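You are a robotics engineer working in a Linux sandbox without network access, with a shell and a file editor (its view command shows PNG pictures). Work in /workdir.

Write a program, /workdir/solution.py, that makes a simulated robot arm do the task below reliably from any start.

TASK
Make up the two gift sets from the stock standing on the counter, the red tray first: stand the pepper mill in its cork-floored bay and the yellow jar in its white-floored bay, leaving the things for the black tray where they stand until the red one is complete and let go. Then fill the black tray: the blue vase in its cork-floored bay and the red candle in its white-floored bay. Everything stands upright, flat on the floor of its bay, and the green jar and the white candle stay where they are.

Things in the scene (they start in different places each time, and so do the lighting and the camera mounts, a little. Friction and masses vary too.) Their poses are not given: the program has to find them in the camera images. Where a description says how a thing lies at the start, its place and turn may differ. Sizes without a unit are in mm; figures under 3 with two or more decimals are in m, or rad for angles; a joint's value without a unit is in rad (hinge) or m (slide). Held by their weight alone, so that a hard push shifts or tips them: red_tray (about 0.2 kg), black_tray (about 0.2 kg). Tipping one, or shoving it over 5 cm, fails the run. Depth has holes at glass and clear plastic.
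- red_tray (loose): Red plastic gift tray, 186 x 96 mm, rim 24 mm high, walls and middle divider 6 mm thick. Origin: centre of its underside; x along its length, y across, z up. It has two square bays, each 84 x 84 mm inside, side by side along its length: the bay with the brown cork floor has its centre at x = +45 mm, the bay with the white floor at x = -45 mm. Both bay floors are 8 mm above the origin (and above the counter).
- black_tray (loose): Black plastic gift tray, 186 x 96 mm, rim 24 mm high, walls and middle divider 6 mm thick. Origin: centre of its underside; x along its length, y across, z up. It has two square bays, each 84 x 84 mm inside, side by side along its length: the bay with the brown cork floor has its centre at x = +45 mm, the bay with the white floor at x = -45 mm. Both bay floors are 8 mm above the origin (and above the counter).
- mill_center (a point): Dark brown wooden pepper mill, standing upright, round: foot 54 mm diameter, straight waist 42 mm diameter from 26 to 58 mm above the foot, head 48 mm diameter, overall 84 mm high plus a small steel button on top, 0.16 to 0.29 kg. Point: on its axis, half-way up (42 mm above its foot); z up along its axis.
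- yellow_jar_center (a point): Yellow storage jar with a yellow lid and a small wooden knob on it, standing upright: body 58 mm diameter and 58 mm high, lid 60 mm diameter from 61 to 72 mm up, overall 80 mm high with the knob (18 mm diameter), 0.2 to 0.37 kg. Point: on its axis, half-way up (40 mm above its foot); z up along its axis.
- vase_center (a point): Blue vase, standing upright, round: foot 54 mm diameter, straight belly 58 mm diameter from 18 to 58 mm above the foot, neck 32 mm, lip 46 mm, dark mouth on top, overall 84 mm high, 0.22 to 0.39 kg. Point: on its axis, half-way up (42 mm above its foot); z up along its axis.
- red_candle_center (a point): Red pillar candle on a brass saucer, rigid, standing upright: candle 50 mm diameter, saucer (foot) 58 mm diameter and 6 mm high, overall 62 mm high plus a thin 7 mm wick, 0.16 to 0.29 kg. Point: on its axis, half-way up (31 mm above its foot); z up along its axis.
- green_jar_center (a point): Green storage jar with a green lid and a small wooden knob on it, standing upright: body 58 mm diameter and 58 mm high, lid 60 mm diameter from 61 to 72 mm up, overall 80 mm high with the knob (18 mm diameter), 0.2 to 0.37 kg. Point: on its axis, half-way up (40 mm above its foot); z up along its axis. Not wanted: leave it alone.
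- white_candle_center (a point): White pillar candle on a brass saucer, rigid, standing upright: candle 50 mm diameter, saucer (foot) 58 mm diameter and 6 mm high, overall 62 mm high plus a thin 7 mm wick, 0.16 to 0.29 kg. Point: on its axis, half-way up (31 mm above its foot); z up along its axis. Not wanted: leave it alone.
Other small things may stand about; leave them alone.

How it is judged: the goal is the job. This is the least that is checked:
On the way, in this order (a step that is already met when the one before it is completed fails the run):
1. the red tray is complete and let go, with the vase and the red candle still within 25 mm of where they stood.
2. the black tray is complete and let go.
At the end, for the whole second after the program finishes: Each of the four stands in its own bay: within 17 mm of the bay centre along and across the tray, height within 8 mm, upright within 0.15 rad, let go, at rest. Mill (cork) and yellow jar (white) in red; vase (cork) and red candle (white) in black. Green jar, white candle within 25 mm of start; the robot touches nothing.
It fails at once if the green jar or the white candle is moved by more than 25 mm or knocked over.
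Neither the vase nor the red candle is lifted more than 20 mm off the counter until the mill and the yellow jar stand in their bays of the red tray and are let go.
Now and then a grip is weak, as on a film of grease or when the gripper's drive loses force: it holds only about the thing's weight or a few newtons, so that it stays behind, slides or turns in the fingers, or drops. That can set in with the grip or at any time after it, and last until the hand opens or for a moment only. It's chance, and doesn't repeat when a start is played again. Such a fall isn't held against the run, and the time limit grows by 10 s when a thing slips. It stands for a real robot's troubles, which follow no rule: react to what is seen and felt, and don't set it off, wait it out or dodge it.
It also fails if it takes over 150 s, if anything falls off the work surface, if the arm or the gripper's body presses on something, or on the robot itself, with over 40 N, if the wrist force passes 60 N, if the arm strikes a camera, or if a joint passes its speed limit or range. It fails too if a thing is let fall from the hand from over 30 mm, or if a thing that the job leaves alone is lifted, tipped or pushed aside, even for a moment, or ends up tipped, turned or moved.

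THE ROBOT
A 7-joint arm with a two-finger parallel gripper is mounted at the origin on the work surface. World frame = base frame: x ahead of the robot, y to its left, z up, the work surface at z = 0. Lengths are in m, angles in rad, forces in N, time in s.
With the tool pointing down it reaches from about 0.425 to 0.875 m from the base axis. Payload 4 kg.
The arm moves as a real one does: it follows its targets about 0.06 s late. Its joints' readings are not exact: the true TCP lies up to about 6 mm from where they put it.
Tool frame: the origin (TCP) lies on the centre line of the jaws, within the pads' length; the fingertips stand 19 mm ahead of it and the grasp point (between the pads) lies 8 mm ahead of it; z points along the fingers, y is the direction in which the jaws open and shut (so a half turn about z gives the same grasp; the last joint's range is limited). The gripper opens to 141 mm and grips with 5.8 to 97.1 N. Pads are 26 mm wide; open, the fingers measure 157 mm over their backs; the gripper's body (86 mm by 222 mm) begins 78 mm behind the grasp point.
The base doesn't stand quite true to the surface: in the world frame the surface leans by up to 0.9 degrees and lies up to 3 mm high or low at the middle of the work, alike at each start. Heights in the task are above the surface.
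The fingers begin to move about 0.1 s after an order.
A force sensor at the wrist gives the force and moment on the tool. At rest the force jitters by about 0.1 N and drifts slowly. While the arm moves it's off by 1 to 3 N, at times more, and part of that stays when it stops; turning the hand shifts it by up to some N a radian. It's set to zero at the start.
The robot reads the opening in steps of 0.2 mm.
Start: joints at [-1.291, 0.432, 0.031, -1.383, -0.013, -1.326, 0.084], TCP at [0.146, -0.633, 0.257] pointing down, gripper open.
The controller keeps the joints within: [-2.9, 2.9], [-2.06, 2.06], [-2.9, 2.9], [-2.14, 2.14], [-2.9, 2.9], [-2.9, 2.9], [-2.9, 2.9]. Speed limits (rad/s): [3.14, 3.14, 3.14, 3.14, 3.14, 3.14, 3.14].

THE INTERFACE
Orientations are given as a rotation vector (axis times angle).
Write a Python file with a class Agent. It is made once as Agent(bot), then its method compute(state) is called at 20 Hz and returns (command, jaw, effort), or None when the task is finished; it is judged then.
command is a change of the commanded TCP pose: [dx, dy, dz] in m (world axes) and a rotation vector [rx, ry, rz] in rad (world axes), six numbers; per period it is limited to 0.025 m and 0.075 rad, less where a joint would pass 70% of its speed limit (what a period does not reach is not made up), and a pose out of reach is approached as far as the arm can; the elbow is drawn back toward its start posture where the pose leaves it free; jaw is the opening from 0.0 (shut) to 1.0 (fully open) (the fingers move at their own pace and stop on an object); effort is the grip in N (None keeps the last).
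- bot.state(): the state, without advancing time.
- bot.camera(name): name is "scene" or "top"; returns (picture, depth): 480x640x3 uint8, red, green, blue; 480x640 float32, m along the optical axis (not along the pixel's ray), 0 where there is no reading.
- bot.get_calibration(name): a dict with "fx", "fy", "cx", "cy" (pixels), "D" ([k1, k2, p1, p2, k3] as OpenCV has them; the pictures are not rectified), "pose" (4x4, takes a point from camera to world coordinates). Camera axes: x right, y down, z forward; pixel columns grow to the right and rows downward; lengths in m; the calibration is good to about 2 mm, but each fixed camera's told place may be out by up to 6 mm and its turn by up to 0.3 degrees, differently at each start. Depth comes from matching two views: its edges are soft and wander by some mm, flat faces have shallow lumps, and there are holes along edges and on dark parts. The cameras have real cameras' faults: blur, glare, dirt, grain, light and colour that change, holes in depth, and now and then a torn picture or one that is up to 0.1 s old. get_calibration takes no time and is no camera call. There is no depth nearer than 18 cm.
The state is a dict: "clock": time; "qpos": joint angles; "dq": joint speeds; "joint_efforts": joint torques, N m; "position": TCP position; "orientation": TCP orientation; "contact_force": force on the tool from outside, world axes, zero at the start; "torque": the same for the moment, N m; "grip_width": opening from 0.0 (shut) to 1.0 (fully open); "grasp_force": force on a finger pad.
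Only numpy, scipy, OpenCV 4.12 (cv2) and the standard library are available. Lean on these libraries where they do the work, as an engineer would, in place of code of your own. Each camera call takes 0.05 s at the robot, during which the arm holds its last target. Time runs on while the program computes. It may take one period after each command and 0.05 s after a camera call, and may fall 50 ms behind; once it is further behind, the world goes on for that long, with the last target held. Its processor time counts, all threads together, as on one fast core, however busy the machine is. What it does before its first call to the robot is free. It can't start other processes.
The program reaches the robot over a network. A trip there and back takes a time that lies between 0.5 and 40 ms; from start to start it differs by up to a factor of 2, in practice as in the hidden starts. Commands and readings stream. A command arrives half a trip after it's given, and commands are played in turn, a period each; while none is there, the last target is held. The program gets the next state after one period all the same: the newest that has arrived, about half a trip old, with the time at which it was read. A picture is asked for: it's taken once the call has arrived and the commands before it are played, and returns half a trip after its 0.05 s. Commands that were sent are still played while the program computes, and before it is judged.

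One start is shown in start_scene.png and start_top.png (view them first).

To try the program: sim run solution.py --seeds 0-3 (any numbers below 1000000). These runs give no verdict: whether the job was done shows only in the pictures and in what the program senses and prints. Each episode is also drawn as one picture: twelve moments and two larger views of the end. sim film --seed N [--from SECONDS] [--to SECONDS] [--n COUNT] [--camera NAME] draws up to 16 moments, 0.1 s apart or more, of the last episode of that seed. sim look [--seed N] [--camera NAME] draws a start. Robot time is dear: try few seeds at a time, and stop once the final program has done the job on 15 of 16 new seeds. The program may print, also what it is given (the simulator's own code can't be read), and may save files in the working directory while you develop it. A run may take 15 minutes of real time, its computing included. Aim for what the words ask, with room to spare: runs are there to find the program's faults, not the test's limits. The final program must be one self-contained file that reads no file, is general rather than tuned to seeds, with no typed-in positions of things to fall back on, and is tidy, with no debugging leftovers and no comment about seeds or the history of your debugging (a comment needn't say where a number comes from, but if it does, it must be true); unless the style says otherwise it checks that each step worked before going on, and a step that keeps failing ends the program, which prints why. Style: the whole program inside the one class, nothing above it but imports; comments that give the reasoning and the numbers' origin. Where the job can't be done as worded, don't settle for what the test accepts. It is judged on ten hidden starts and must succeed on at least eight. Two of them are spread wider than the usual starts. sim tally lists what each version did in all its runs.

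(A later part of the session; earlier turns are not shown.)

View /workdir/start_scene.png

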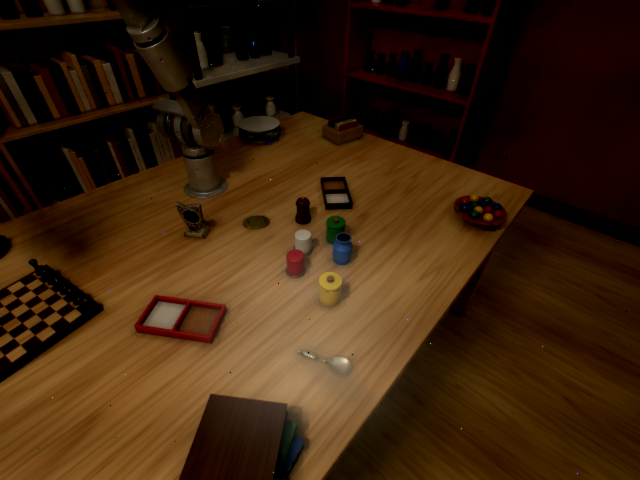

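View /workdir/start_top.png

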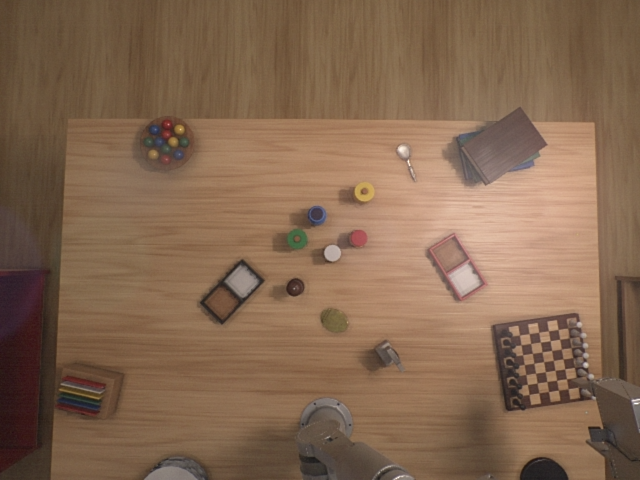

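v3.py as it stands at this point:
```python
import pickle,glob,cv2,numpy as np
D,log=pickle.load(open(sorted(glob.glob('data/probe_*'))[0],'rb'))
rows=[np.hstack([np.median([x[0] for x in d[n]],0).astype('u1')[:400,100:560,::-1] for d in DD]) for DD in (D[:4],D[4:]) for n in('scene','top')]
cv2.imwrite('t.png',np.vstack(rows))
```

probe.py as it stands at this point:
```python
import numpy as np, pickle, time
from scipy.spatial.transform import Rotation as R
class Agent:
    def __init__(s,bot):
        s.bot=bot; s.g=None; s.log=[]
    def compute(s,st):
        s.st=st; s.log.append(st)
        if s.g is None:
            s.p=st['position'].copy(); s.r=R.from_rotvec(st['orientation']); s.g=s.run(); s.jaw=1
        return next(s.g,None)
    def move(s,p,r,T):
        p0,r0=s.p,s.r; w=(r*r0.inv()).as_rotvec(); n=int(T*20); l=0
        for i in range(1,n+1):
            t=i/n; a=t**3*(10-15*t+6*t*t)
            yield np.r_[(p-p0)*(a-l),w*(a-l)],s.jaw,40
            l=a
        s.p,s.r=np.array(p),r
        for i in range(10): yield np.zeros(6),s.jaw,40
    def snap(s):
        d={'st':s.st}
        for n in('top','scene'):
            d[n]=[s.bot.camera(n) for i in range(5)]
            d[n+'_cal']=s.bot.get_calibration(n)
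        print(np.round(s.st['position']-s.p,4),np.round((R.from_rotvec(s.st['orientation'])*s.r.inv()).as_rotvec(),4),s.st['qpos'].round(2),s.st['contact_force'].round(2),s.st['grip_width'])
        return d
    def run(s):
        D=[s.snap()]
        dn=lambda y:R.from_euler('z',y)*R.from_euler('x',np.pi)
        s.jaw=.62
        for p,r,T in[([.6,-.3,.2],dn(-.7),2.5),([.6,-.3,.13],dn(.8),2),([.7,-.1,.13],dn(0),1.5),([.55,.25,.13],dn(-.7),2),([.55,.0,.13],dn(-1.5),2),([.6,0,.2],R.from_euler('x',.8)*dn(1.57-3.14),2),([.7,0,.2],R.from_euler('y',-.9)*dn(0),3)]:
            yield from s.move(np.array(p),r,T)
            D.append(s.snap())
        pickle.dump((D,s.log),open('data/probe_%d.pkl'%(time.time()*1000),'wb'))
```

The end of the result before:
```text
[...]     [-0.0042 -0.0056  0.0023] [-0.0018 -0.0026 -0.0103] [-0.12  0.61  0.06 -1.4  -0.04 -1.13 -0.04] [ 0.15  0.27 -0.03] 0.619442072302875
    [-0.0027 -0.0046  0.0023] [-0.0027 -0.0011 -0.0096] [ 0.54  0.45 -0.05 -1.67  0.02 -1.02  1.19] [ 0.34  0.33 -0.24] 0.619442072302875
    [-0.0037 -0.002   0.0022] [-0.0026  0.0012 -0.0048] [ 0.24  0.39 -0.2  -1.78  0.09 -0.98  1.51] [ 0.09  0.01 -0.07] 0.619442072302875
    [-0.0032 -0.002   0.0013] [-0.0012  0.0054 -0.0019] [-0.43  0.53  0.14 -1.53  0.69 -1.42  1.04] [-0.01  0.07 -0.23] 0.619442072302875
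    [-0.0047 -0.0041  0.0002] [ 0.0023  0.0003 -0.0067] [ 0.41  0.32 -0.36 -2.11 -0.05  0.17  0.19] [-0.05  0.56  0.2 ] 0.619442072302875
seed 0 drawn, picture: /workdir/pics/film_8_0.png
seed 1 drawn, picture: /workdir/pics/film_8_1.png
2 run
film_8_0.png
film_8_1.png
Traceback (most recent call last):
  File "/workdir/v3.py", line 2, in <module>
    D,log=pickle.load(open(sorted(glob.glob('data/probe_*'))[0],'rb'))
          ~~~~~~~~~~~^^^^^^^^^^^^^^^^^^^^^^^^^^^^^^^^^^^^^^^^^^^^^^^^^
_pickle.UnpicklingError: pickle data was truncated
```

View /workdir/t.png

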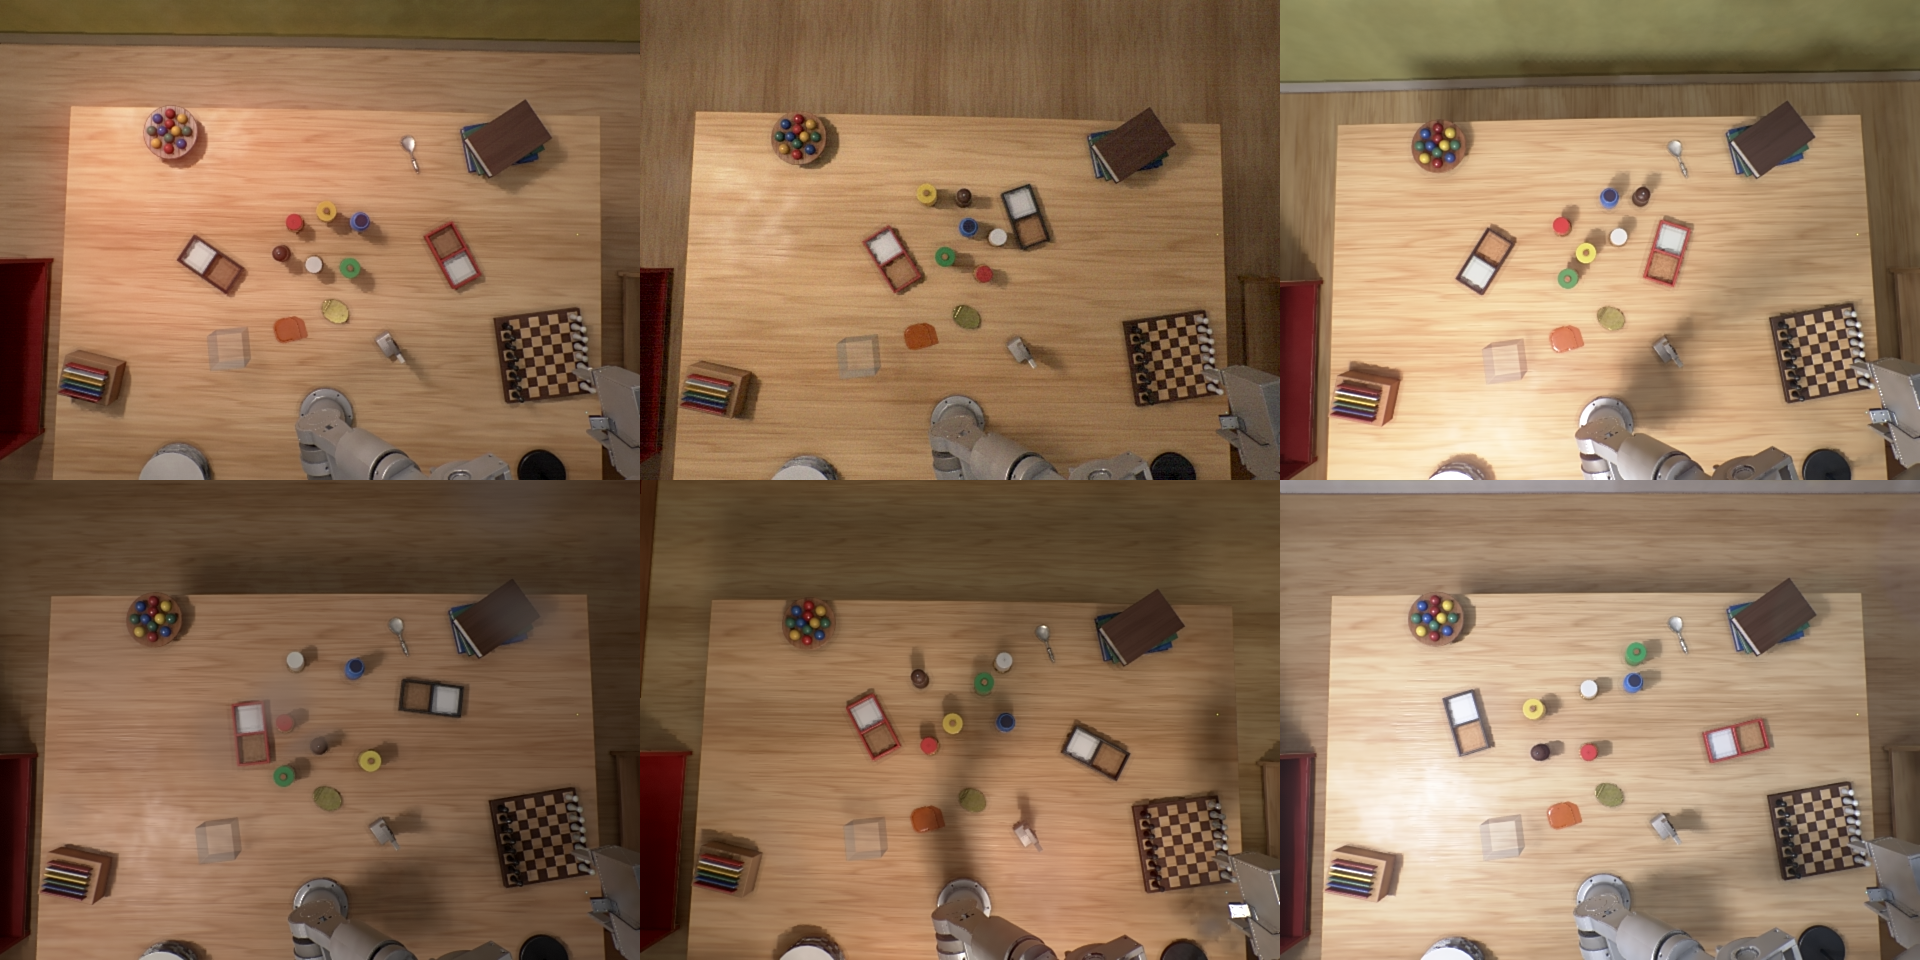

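```bash
cd /workdir; rm data/probe_*; python3 - <<'E'
s=open('probe.py').read()
s=s.replace("d[n]=[s.bot.camera(n) for i in range(5)]","""F=[s.bot.camera(n) for i in range(5)]; Z=np.sort([f[1] for f in F],0); k=(Z==0).sum(0)
            d[n]=[(F[2][0],np.take_along_axis(Z,np.minimum((k+5)//2,4)[None],0)[0])]""")
open('probe.py','w').write(s)
E
sim run probe.py --seeds 0-1 | grep -v '^    \['; python3 v3.py
```

View /workdir/t.png

```text
seed 0: ran (23.97 s)
  peaks (forces smoothed over 0.04 s; joint_speed as a share of its limit): {'wrist_N': 3.0, 'joint_speed': 0.42}
  printed:
seed 1: ran (23.97 s)
  peaks (forces smoothed over 0.04 s; joint_speed as a share of its limit): {'wrist_N': 3.0, 'joint_speed': 0.42}
  printed:
seed 0 drawn, picture: /workdir/pics/film_10_0.png
seed 1 drawn, picture: /workdir/pics/film_10_1.png
2 run
```

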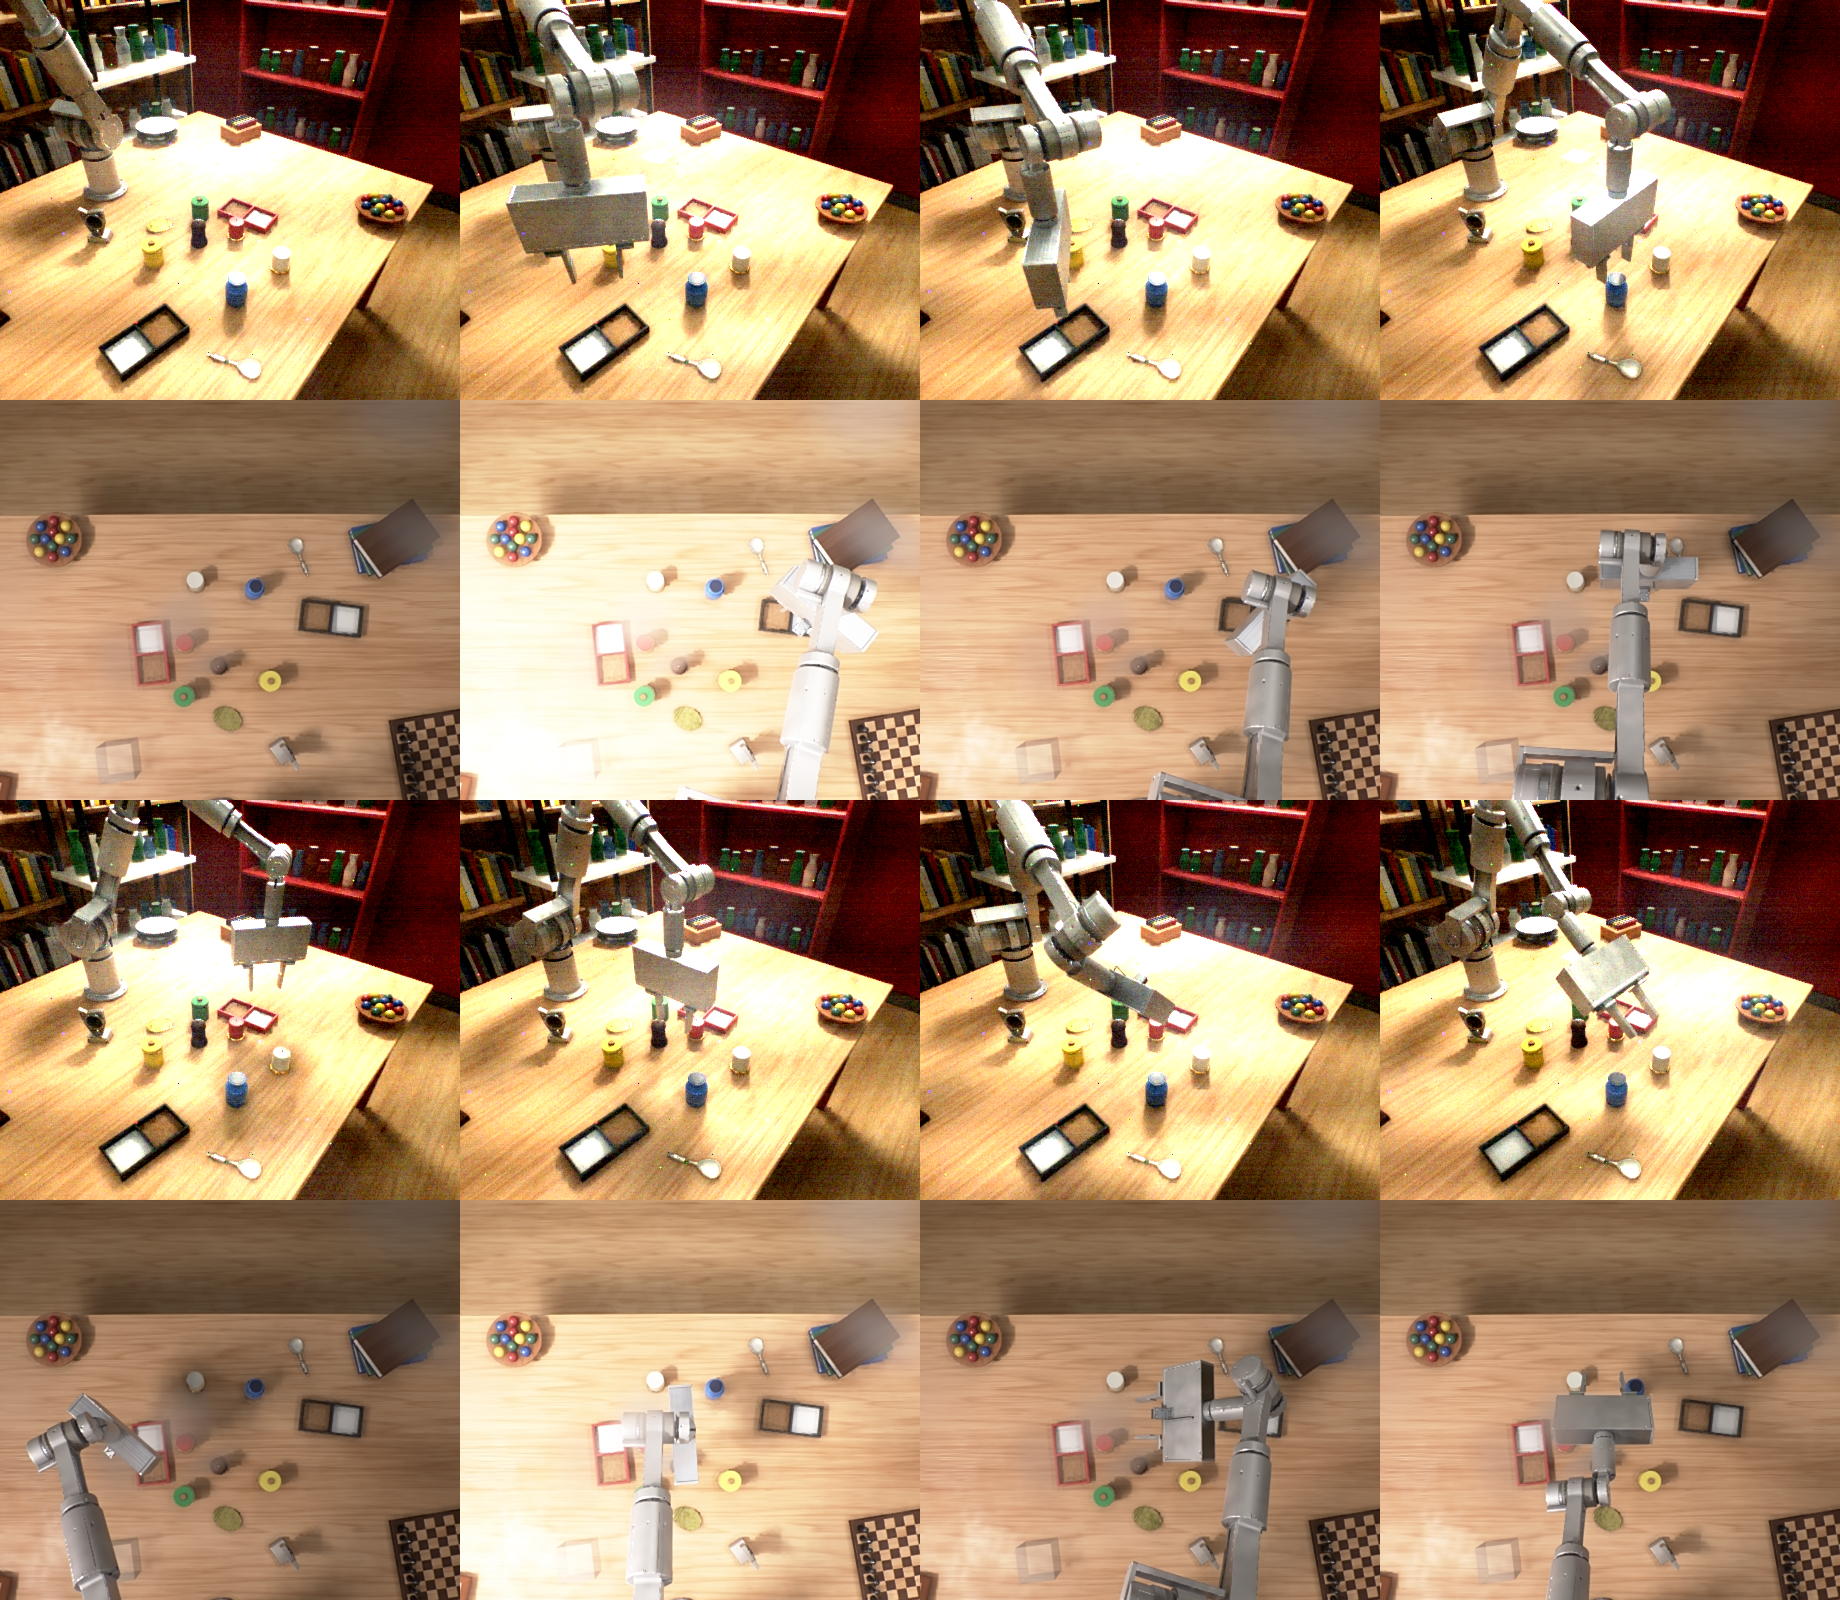

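```bash
cd /workdir; cat > v4.py <<'E'
import pickle,glob,cv2,numpy as np
from scipy.spatial.transform import Rotation as R
def cloud(cal,dep):
    K=np.array([[cal['fx'],0,cal['cx']],[0,cal['fy'],cal['cy']],[0,0,1]])
    u,v=np.meshgrid(np.arange(640.),np.arange(480.))
    n=cv2.undistortPoints(np.stack([u,v],-1).reshape(-1,1,2),K,cal['D']).reshape(480,640,2)
    p=np.dstack([n*dep[...,None],dep])
    return p@cal['pose'][:3,:3].T+cal['pose'][:3,3]
if __name__=='__main__':
 rows=[]
 for f in sorted(glob.glob('data/probe_*')):
  D,log=pickle.load(open(f,'rb'))
  ims=[np.full((800,640,3),255,'u1') for i in range(3)]
  for im in ims:
    for k in range(0,800,40): im[k]=220; im[:,k%640]=220
    im[720]=0; im[:,320]=0
  for d in D[1:]:
    for n,col in(('scene',(0,0,255)),('top',(255,0,0))):
        dep=d[n][0][1]; P=cloud(d[n+'_cal'],dep)
        ok=(cv2.dilate(dep,np.ones((3,3)))-cv2.erode(dep,np.ones((3,3)))<.03)&(dep>0)
        P=P[ok];P=P[P[:,2]>.1]
        Q=R.from_rotvec(d['st']['orientation']).inv().apply(P-d['st']['position'])
        Q=Q[(abs(Q[:,0])<.15)&(abs(Q[:,1])<.15)&(Q[:,2]>-.35)&(Q[:,2]<.03)]
        for im,(a,b) in zip(ims,((0,2),(1,2),(0,1))):
            q=Q if b==2 else Q[Q[:,2]>-.19]
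            im[(q[:,b]*2000+(720 if b==2 else 400)).astype(int),(q[:,a]*2000+320).astype(int)]=col
  rows.append(np.hstack(ims))
 cv2.imwrite('t.png',np.vstack(rows))
E
python3 v4.py
```

View /workdir/t.png

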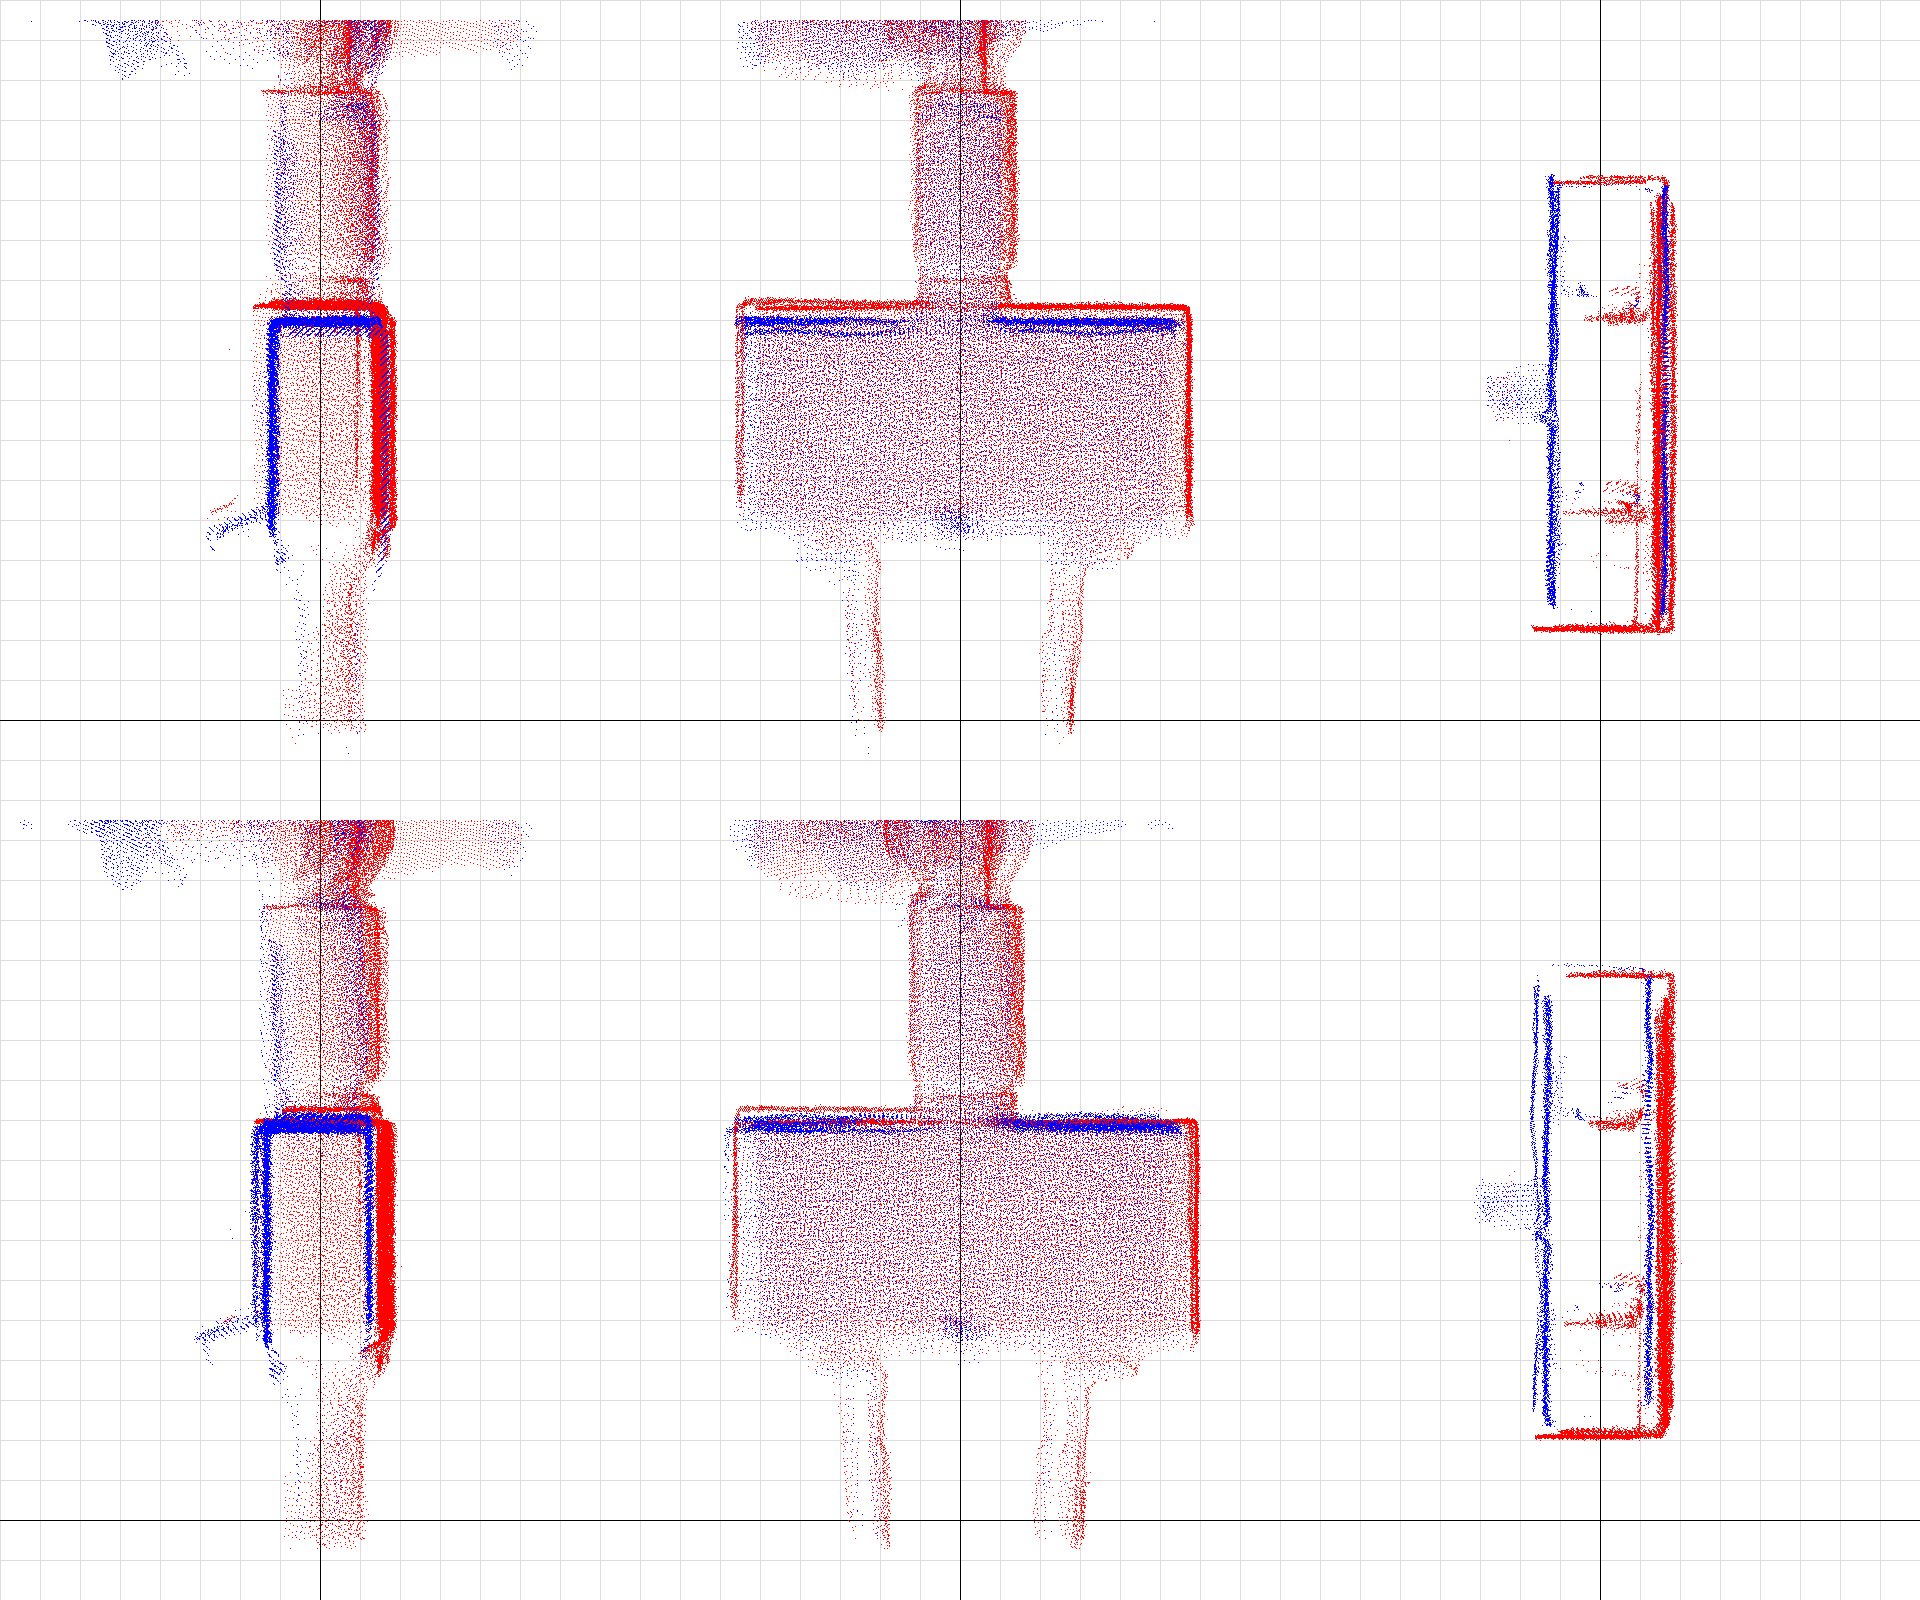

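```bash
cd /workdir; cat > v5.py <<'E'
from v4 import *
from scipy.optimize import least_squares
np.set_printoptions(precision=1,suppress=True,linewidth=150)
S=[]
for si,f in enumerate(sorted(glob.glob('data/probe_*'))):
  D,log=pickle.load(open(f,'rb'))
  for ci,n in enumerate(('scene','top')):
    for d in D[1:]:
        dep=d[n][0][1]; P=cloud(d[n+'_cal'],dep)
        ok=(cv2.dilate(dep,np.ones((3,3)))-cv2.erode(dep,np.ones((3,3)))<.025)&(dep>0)
        P=P[ok];P=P[P[:,2]>.1]; r=R.from_rotvec(d['st']['orientation'])
        Q=r.inv().apply(P-d['st']['position'])
        Q=Q[(abs(Q[:,0])<.045)&(abs(Q[:,1])<.13)&(Q[:,2]>-.22)&(Q[:,2]<-.1)&((abs(Q[:,1])>.04)|(Q[:,2]>-.18))]
        S.append((si*2+ci,Q[::3],r))
def sd(Q,dim):
    q=np.c_[abs(Q[:,0])-dim[0],abs(Q[:,1])-dim[1],-Q[:,2]-dim[2]]
    return np.linalg.norm(np.maximum(q,0),axis=1)+np.minimum(q.max(1),0)
x=least_squares(lambda x:np.concatenate([sd(Q-r.inv().apply(x[3+3*k:6+3*k]),x[:3]) for k,Q,r in S]),np.r_[.029,.111,.2,np.zeros(12)],loss='soft_l1',f_scale=.002).x
print(x*1000)
for k,Q,r in S:
    o=least_squares(lambda t:np.r_[sd(Q-r.inv().apply(t),x[:3]),t*.3],np.zeros(3),loss='soft_l1',f_scale=.002)
    print(k,len(Q),o.x*1000,np.std(o.fun)*1000)
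# kinematics
import itertools
q=np.array([s['qpos'] for s in log[::5]]);p=np.array([s['position'] for s in log[::5]]);rr=R.from_rotvec([s['orientation'] for s in log[::5]])
def fk(q,sg):
    r=R.identity(len(q));Rs=[]
    for i,a in enumerate('zyzyzyz'):
        r=r*R.from_euler(a,(sg[i]*q[:,i])[:,None]);Rs.append(r)
    return Rs
best=[]
for sg in itertools.product((1,-1),repeat=7):
    e=fk(q,sg)[-1].inv()*rr; best.append(((e*e[0].inv()).magnitude().max(),sg,e[0].as_rotvec()))
best.sort(key=lambda b:b[0]);print(best[:4])
sg=best[0][1];Rs=fk(q,sg)
A=np.concatenate([np.tile(np.eye(3)[:,2:],(len(q),1,1))]+[Rs[i].as_matrix()[:,:,[0,2]] for i in (1,3,5)]+[Rs[i].as_matrix()[:,:,[0,1]] for i in (0,2,4)],2).reshape(-1,13)
c=np.linalg.lstsq(A,p.ravel(),rcond=1e-6);print(c[0]*1000,abs(A@c[0]-p.ravel()).max())
for s in log[:70:2]:print(round(s['clock'],3),s['position']*1000,s['contact_force'],round(s['grip_width'],3))
E
python3 v5.py
```

```text
[ 26.7 110.3 195.3  -0.3  -5.2  11.7   4.2  -5.5   3.3   2.1  -7.9   3.9  -6.1  -0.1   1.4]
0 2348 [-3.  -7.1 10.6] 0.6565191600587852
0 872 [-2.8 -9.1 11.4] 0.5893049012278241
0 1240 [ 0.2 -3.2 11. ] 0.6766379680697595
0 834 [ 2.6 -3.1 12.8] 1.3563206731430233
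0 1067 [ 1.2 -5.7 11.9] 0.9259355908575191
0 422 [-1.4 -6.2 13.5] 1.3571468851512227
0 1081 [ 2.  -4.9 10.6] 0.8283952817711892
1 532 [ 2.  -4.5  3.3] 1.7345914590285105
1 187 [ 1.7 -4.3  3.2] 1.138946916931519
1 354 [ 5.1 -0.8  3.5] 1.7169031909242616
1 342 [5.8 0.9 4.3] 1.1871778909052915
1 364 [1.2 2.8 3.6] 1.1429542823335124
1 1275 [ 2.1 -4.9  1.5] 1.659850540406065
1 1151 [4.8 4.  3.7] 0.9485454799552394
2 2388 [ 2.6 -6.2  3.1] 0.6569425475519384
2 855 [  0.6 -11.    4.2] 0.5673748816503174
2 1241 [ 2.6 -5.6  3.7] 0.6647618230715904
2 800 [ 3.7 -7.1  4.2] 1.4011230584781649
2 1055 [ 3.4 -8.5  3.5] 0.9867192787594778
2 444 [ 1.6 -9.4  4.8] 1.2077121396105208
2 994 [ 4.2 -7.7  2.4] 0.8351258392791164
3 489 [-3.4  4.9  0.9] 1.1869870010265484
3 179 [-7.2  1.4  0.6] 1.276836711902508
3 330 [-4.5  1.6  1. ] 1.4653261803694593
3 325 [-4.1  6.7  3. ] 1.307338103231997
3 345 [ 1.  -0.5  2. ] 1.263907198147089
3 1160 [-1.3  0.7 -0.5] 1.1965342342056915
3 1105 [-6.2  1.8  2.1] 1.0700786573506045
[(np.float64(1.3587484160508753e-15), (1, 1, 1, -1, 1, -1, 1), array([-0. , -0. , -3.1])), (np.float64(0.864889407915432), (1, 1, -1, -1, 1, -1, 1), array([0. , 0. , 3.1])), (np.float64(1.059802728850573), (1, -1, 1, -1, -1, -1, 1), array([-1.3,  0.1, -2.8])), (np.float64(1.216171827528393), (1, -1, -1, -1, -1, -1, 1), array([ 1.3, -0.1,  2.8]))]
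[242.8  -0.  513.2  -0.  443.9  -0.  342.8   0.   72.5   0.  -67.7  -0.  -52.7] 3.099083489832566e-15
0.0 [ 149.9 -631.3  255.2] [0. 0. 0.] 0.999
0.625 [ 149.9 -631.3  255.3] [ 0.3  0.2 -0.1] 0.999
0.725 [ 150.  -631.3  255.7] [-0.1 -0.1 -0.7] 0.938
0.825 [ 150.6 -630.1  256.6] [-0.1 -0.2  0. ] 0.842
0.925 [ 151.6 -627.   256.3] [-1.6 -0.9 -0.2] 0.741
1.025 [ 159.6 -620.   255.3] [-1.8 -0.7  0.1] 0.646
1.125 [ 177.5 -609.2  253.5] [-1.4 -0.6 -0.1] 0.623
1.225 [ 198.9 -595.   251.1] [-0.5 -0.1  0.1] 0.621
1.325 [ 220.1 -579.1  248.6] [-0.9 -0.4  0.4] 0.619
1.425 [ 245.8 -560.2  245.5] [ 1.1  0.3 -0.4] 0.619
1.525 [ 274.6 -539.   242.1] [-0.2 -0.1  0.3] 0.619
1.625 [ 305.8 -516.   238.4] [-0.7  0.7 -0.5] 0.619
1.725 [ 338.6 -491.8  234.4] [-0.9 -0.1 -0.1] 0.619
1.825 [ 372.3 -466.8  230.5] [0.6 0.7 0.2] 0.619
1.925 [ 406.2 -441.7  228.9] [ 0.7 -0.2  1.6] 0.619
2.025 [ 438.7 -414.3  223.9] [-0.3  0.2 -0.8] 0.619
2.125 [ 470.2 -389.2  219.6] [ 0.2  1.7 -0. ] 0.619
2.225 [ 498.6 -368.6  216.2] [ 1.9  1.3 -0.2] 0.619
2.325 [ 524.7 -349.8  213.1] [1.2 0.6 0.3] 0.619
2.425 [ 546.7 -333.4  210.4] [ 0.7  0.2 -0.1] 0.619
2.525 [ 564.5 -320.1  208.1] [0.7 1.6 0.6] 0.619
2.625 [ 577.9 -311.7  206. ] [0.8 1.  0.4] 0.619
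2.725 [ 587.4 -305.9  204.2] [ 0.7 -0.2  0. ] 0.619
2.825 [ 593.7 -302.   203. ] [0.9 0.8 0. ] 0.619
2.925 [ 595.8 -301.8  202.5] [0.2 0.5 0. ] 0.619
3.025 [ 596.1 -302.5  202.4] [0.3 0.  0.2] 0.619
3.125 [ 595.9 -302.8  202.3] [-0.   0.3  0.2] 0.619
3.225 [ 595.9 -302.8  202.3] [ 0.3  0.2 -0. ] 0.619
3.325 [ 596.  -302.5  202.3] [0.1 0.4 0.1] 0.619
3.425 [ 596.1 -302.3  202.3] [0.2 0.5 0.1] 0.619
3.525 [ 596.1 -302.2  202.3] [0.1 0.3 0.1] 0.619
4.142 [ 596.2 -302.1  202.3] [0.2 0.5 0.1] 0.619
4.242 [ 596. -302.  202.] [0.3 0.4 0. ] 0.619
4.342 [ 596.  -302.   201.4] [-0.   0.3  0.1] 0.619
4.442 [ 597.2 -302.4  200.8] [0.1 0.3 0.3] 0.619
```

```bash
cd /workdir; cat > v6.py <<'E'
from v4 import *
from scipy import ndimage as ni
from scipy.optimize import least_squares
import warnings;warnings.simplefilter('ignore')
np.set_printoptions(precision=3,suppress=True,linewidth=150)
ims={k:np.full((600,300,3),255,'u1') for k in('mill','vase','jar','candle')}
for im in ims.values(): im[::60]=200; im[:,::60]=200
for f in sorted(glob.glob('data/cap_*')):
    d=pickle.load(open(f,'rb'));C={}
    for n in('top','scene'):
        D=np.array([x[1] for x in d[n]]);D[D==0]=np.nan
        dep=np.nanmedian(D,0);P=cloud(d[n+'_cal'],dep)
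        m=(P[...,0]>.3)&(P[...,0]<.85)&(abs(P[...,1])<.5)&(abs(P[...,2])<.02)
        for i in range(3):
            c=np.linalg.lstsq(np.c_[P[m][:,:2],np.ones(m.sum())],P[m][:,2],rcond=None)[0]
            h=P[...,2]-P[...,0]*c[0]-P[...,1]*c[1]-c[2]; m&=abs(h)<.006
        P[...,2]=h;C[n]=P
    P=C['top'];rgb=np.median([x[0] for x in d['top']],0)
    L,n=ni.label((P[...,2]>.04)&(np.hypot(P[...,0],P[...,1])>.38)&(P[...,0]>.3)&(abs(P[...,1])<.4))
    for i in range(1,n+1):
        p=P[L==i]
        if not 100<len(p)<500:continue
        top=np.percentile(p[:,2],70);c=p[p[:,2]>top-.012].mean(0)[:2];col=np.median(rgb[L==i],0)
        k='candle' if top<.067 else 'jar' if top<.077 else 'vase' if col[2]>col[0] else 'mill'
        S=C['scene'].reshape(-1,3);S=S[(np.linalg.norm(S[:,:2]-c,axis=1)<.05)]
        s=S[(S[:,2]>.028)&(S[:,2]<.052)];r={'candle':.025,'jar':.029,'vase':.029,'mill':.021}[k]
        cs=least_squares(lambda x:np.linalg.norm(s[:,:2]-x,axis=1)-r,c,loss='cauchy',f_scale=.002).x
        print(k,c,top.round(4),len(p),col,((cs-c)*1000).round(1))
        T=P.reshape(-1,3);T=T[np.linalg.norm(T[:,:2]-c,axis=1)<.05]
        for X,cc,co in((S,cs,(0,0,255)),(T,c,(255,0,0))):
            ims[k][np.clip(540-X[:,2]*6000,0,599).astype(int),np.clip(np.linalg.norm(X[:,:2]-cc,axis=1)*6000,0,299).astype(int)]=co
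    print()
cv2.imwrite('t.png',cv2.resize(np.hstack(list(ims.values())),None,fx=1.5,fy=1.5))
E
python3 v6.py
```

View /workdir/t.png

```text
jar [0.621 0.01 ] 0.0726 311 [202.5 153.5  76. ] [-1.5  5.5]
vase [ 0.594 -0.092] 0.0838 269 [77.5 60.  88. ] [-1.5  4.2]
candle [0.588 0.105] 0.0624 215 [184.   63.5  61.5] [-2.1  5.9]
mill [0.494 0.143] 0.0826 198 [103.75  51.75  38.5 ] [-2.1  6.1]
candle [0.462 0.043] 0.0627 198 [201.  180.  170.5] [-2.6  6.9]
jar [ 0.456 -0.063] 0.0724 322 [ 88.  126.5  76.5] [-2.2  5.4]

jar [0.693 0.103] 0.0717 329 [188.  155.5  72.5] [-7.   5.7]
mill [ 0.684 -0.006] 0.0815 219 [72.5 50.5 37.5] [-3.8  4.2]
vase [ 0.595 -0.022] 0.0841 281 [56.  64.5 85. ] [-6.7  5.1]
candle [ 0.567 -0.111] 0.062 192 [189.5 179.5 169.5] [-6.6  3.4]
jar [0.506 0.046] 0.0721 310 [ 66.5 109.   63. ] [-7.6  3.8]
candle [ 0.456 -0.07 ] 0.0624 221 [140.5  50.5  44.5] [-6.5  4.7]

mill [ 0.681 -0.114] 0.0816 203 [95.5 68.  58. ] [ 37.8 -40.3]
vase [ 0.678 -0.017] 0.0832 277 [ 87.5  93.5 126. ] [  8.3 -10.8]
candle [0.596 0.129] 0.0609 205 [213.   76.5  77.5] [  9.1 -11.6]
candle [ 0.56  -0.042] 0.0621 217 [230.5 227.  225. ] [  8.4 -12.2]
jar [0.512 0.056] 0.0716 314 [234.  222.  115.5] [  8.7 -11.2]
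jar [0.438 0.11 ] 0.0723 349 [121.5 160.  108.5] [ 10.5 -10.5]

candle [0.734 0.073] 0.0628 230 [222.5 214.5 203. ] [-5.5 -1.1]
vase [ 0.709 -0.102] 0.0827 292 [ 78.75  90.5  118.5 ] [-5.8 -1.8]
candle [0.549 0.105] 0.0628 230 [194.   120.25 109.75] [-5.1 -2.3]
mill [0.481 0.006] 0.0814 201 [126.5 101.5  87.5] [-6.  -2.4]
jar [ 0.438 -0.14 ] 0.073 357 [224.5 203.5 102. ] [-6. -4.]
jar [0.396 0.106] 0.0731 332 [100.5 152.   99. ] [-5.7 -2.4]

candle [ 0.741 -0.106] 0.0619 228 [156.75 148.   138.75] [-1.8 -4.7]
mill [0.687 0.149] 0.0819 198 [86.25 57.75 43.  ] [-1.7 -1.6]
jar [ 0.671 -0.047] 0.0722 325 [ 63.5 102.5  61.5] [-1.5 -3. ]
jar [0.549 0.044] 0.0731 319 [185.5 153.5  72. ] [-2.7 -1.1]
vase [ 0.555 -0.113] 0.0846 281 [48. 54. 73.] [-2.  -3.7]
candle [0.485 0.114] 0.0619 198 [172.5  60.   55.5] [-5.8 -1.4]

jar [ 0.741 -0.103] 0.0728 331 [ 87. 156. 107.] [ 1.8 -3.4]
vase [ 0.655 -0.096] 0.0838 278 [ 82.25  97.5  137.  ] [ 0.3 -2.7]
candle [0.638 0.036] 0.0628 215 [231. 233. 239.] [ 0.1 -1.6]
jar [0.579 0.198] 0.0722 329 [236. 217. 131.] [-1.5  1. ]
mill [0.453 0.185] 0.0813 206 [103.  79.  80.] [-3.4 -1.2]
candle [0.45  0.041] 0.0619 201 [211.  89.  95.] [-1.1 -3.4]
```

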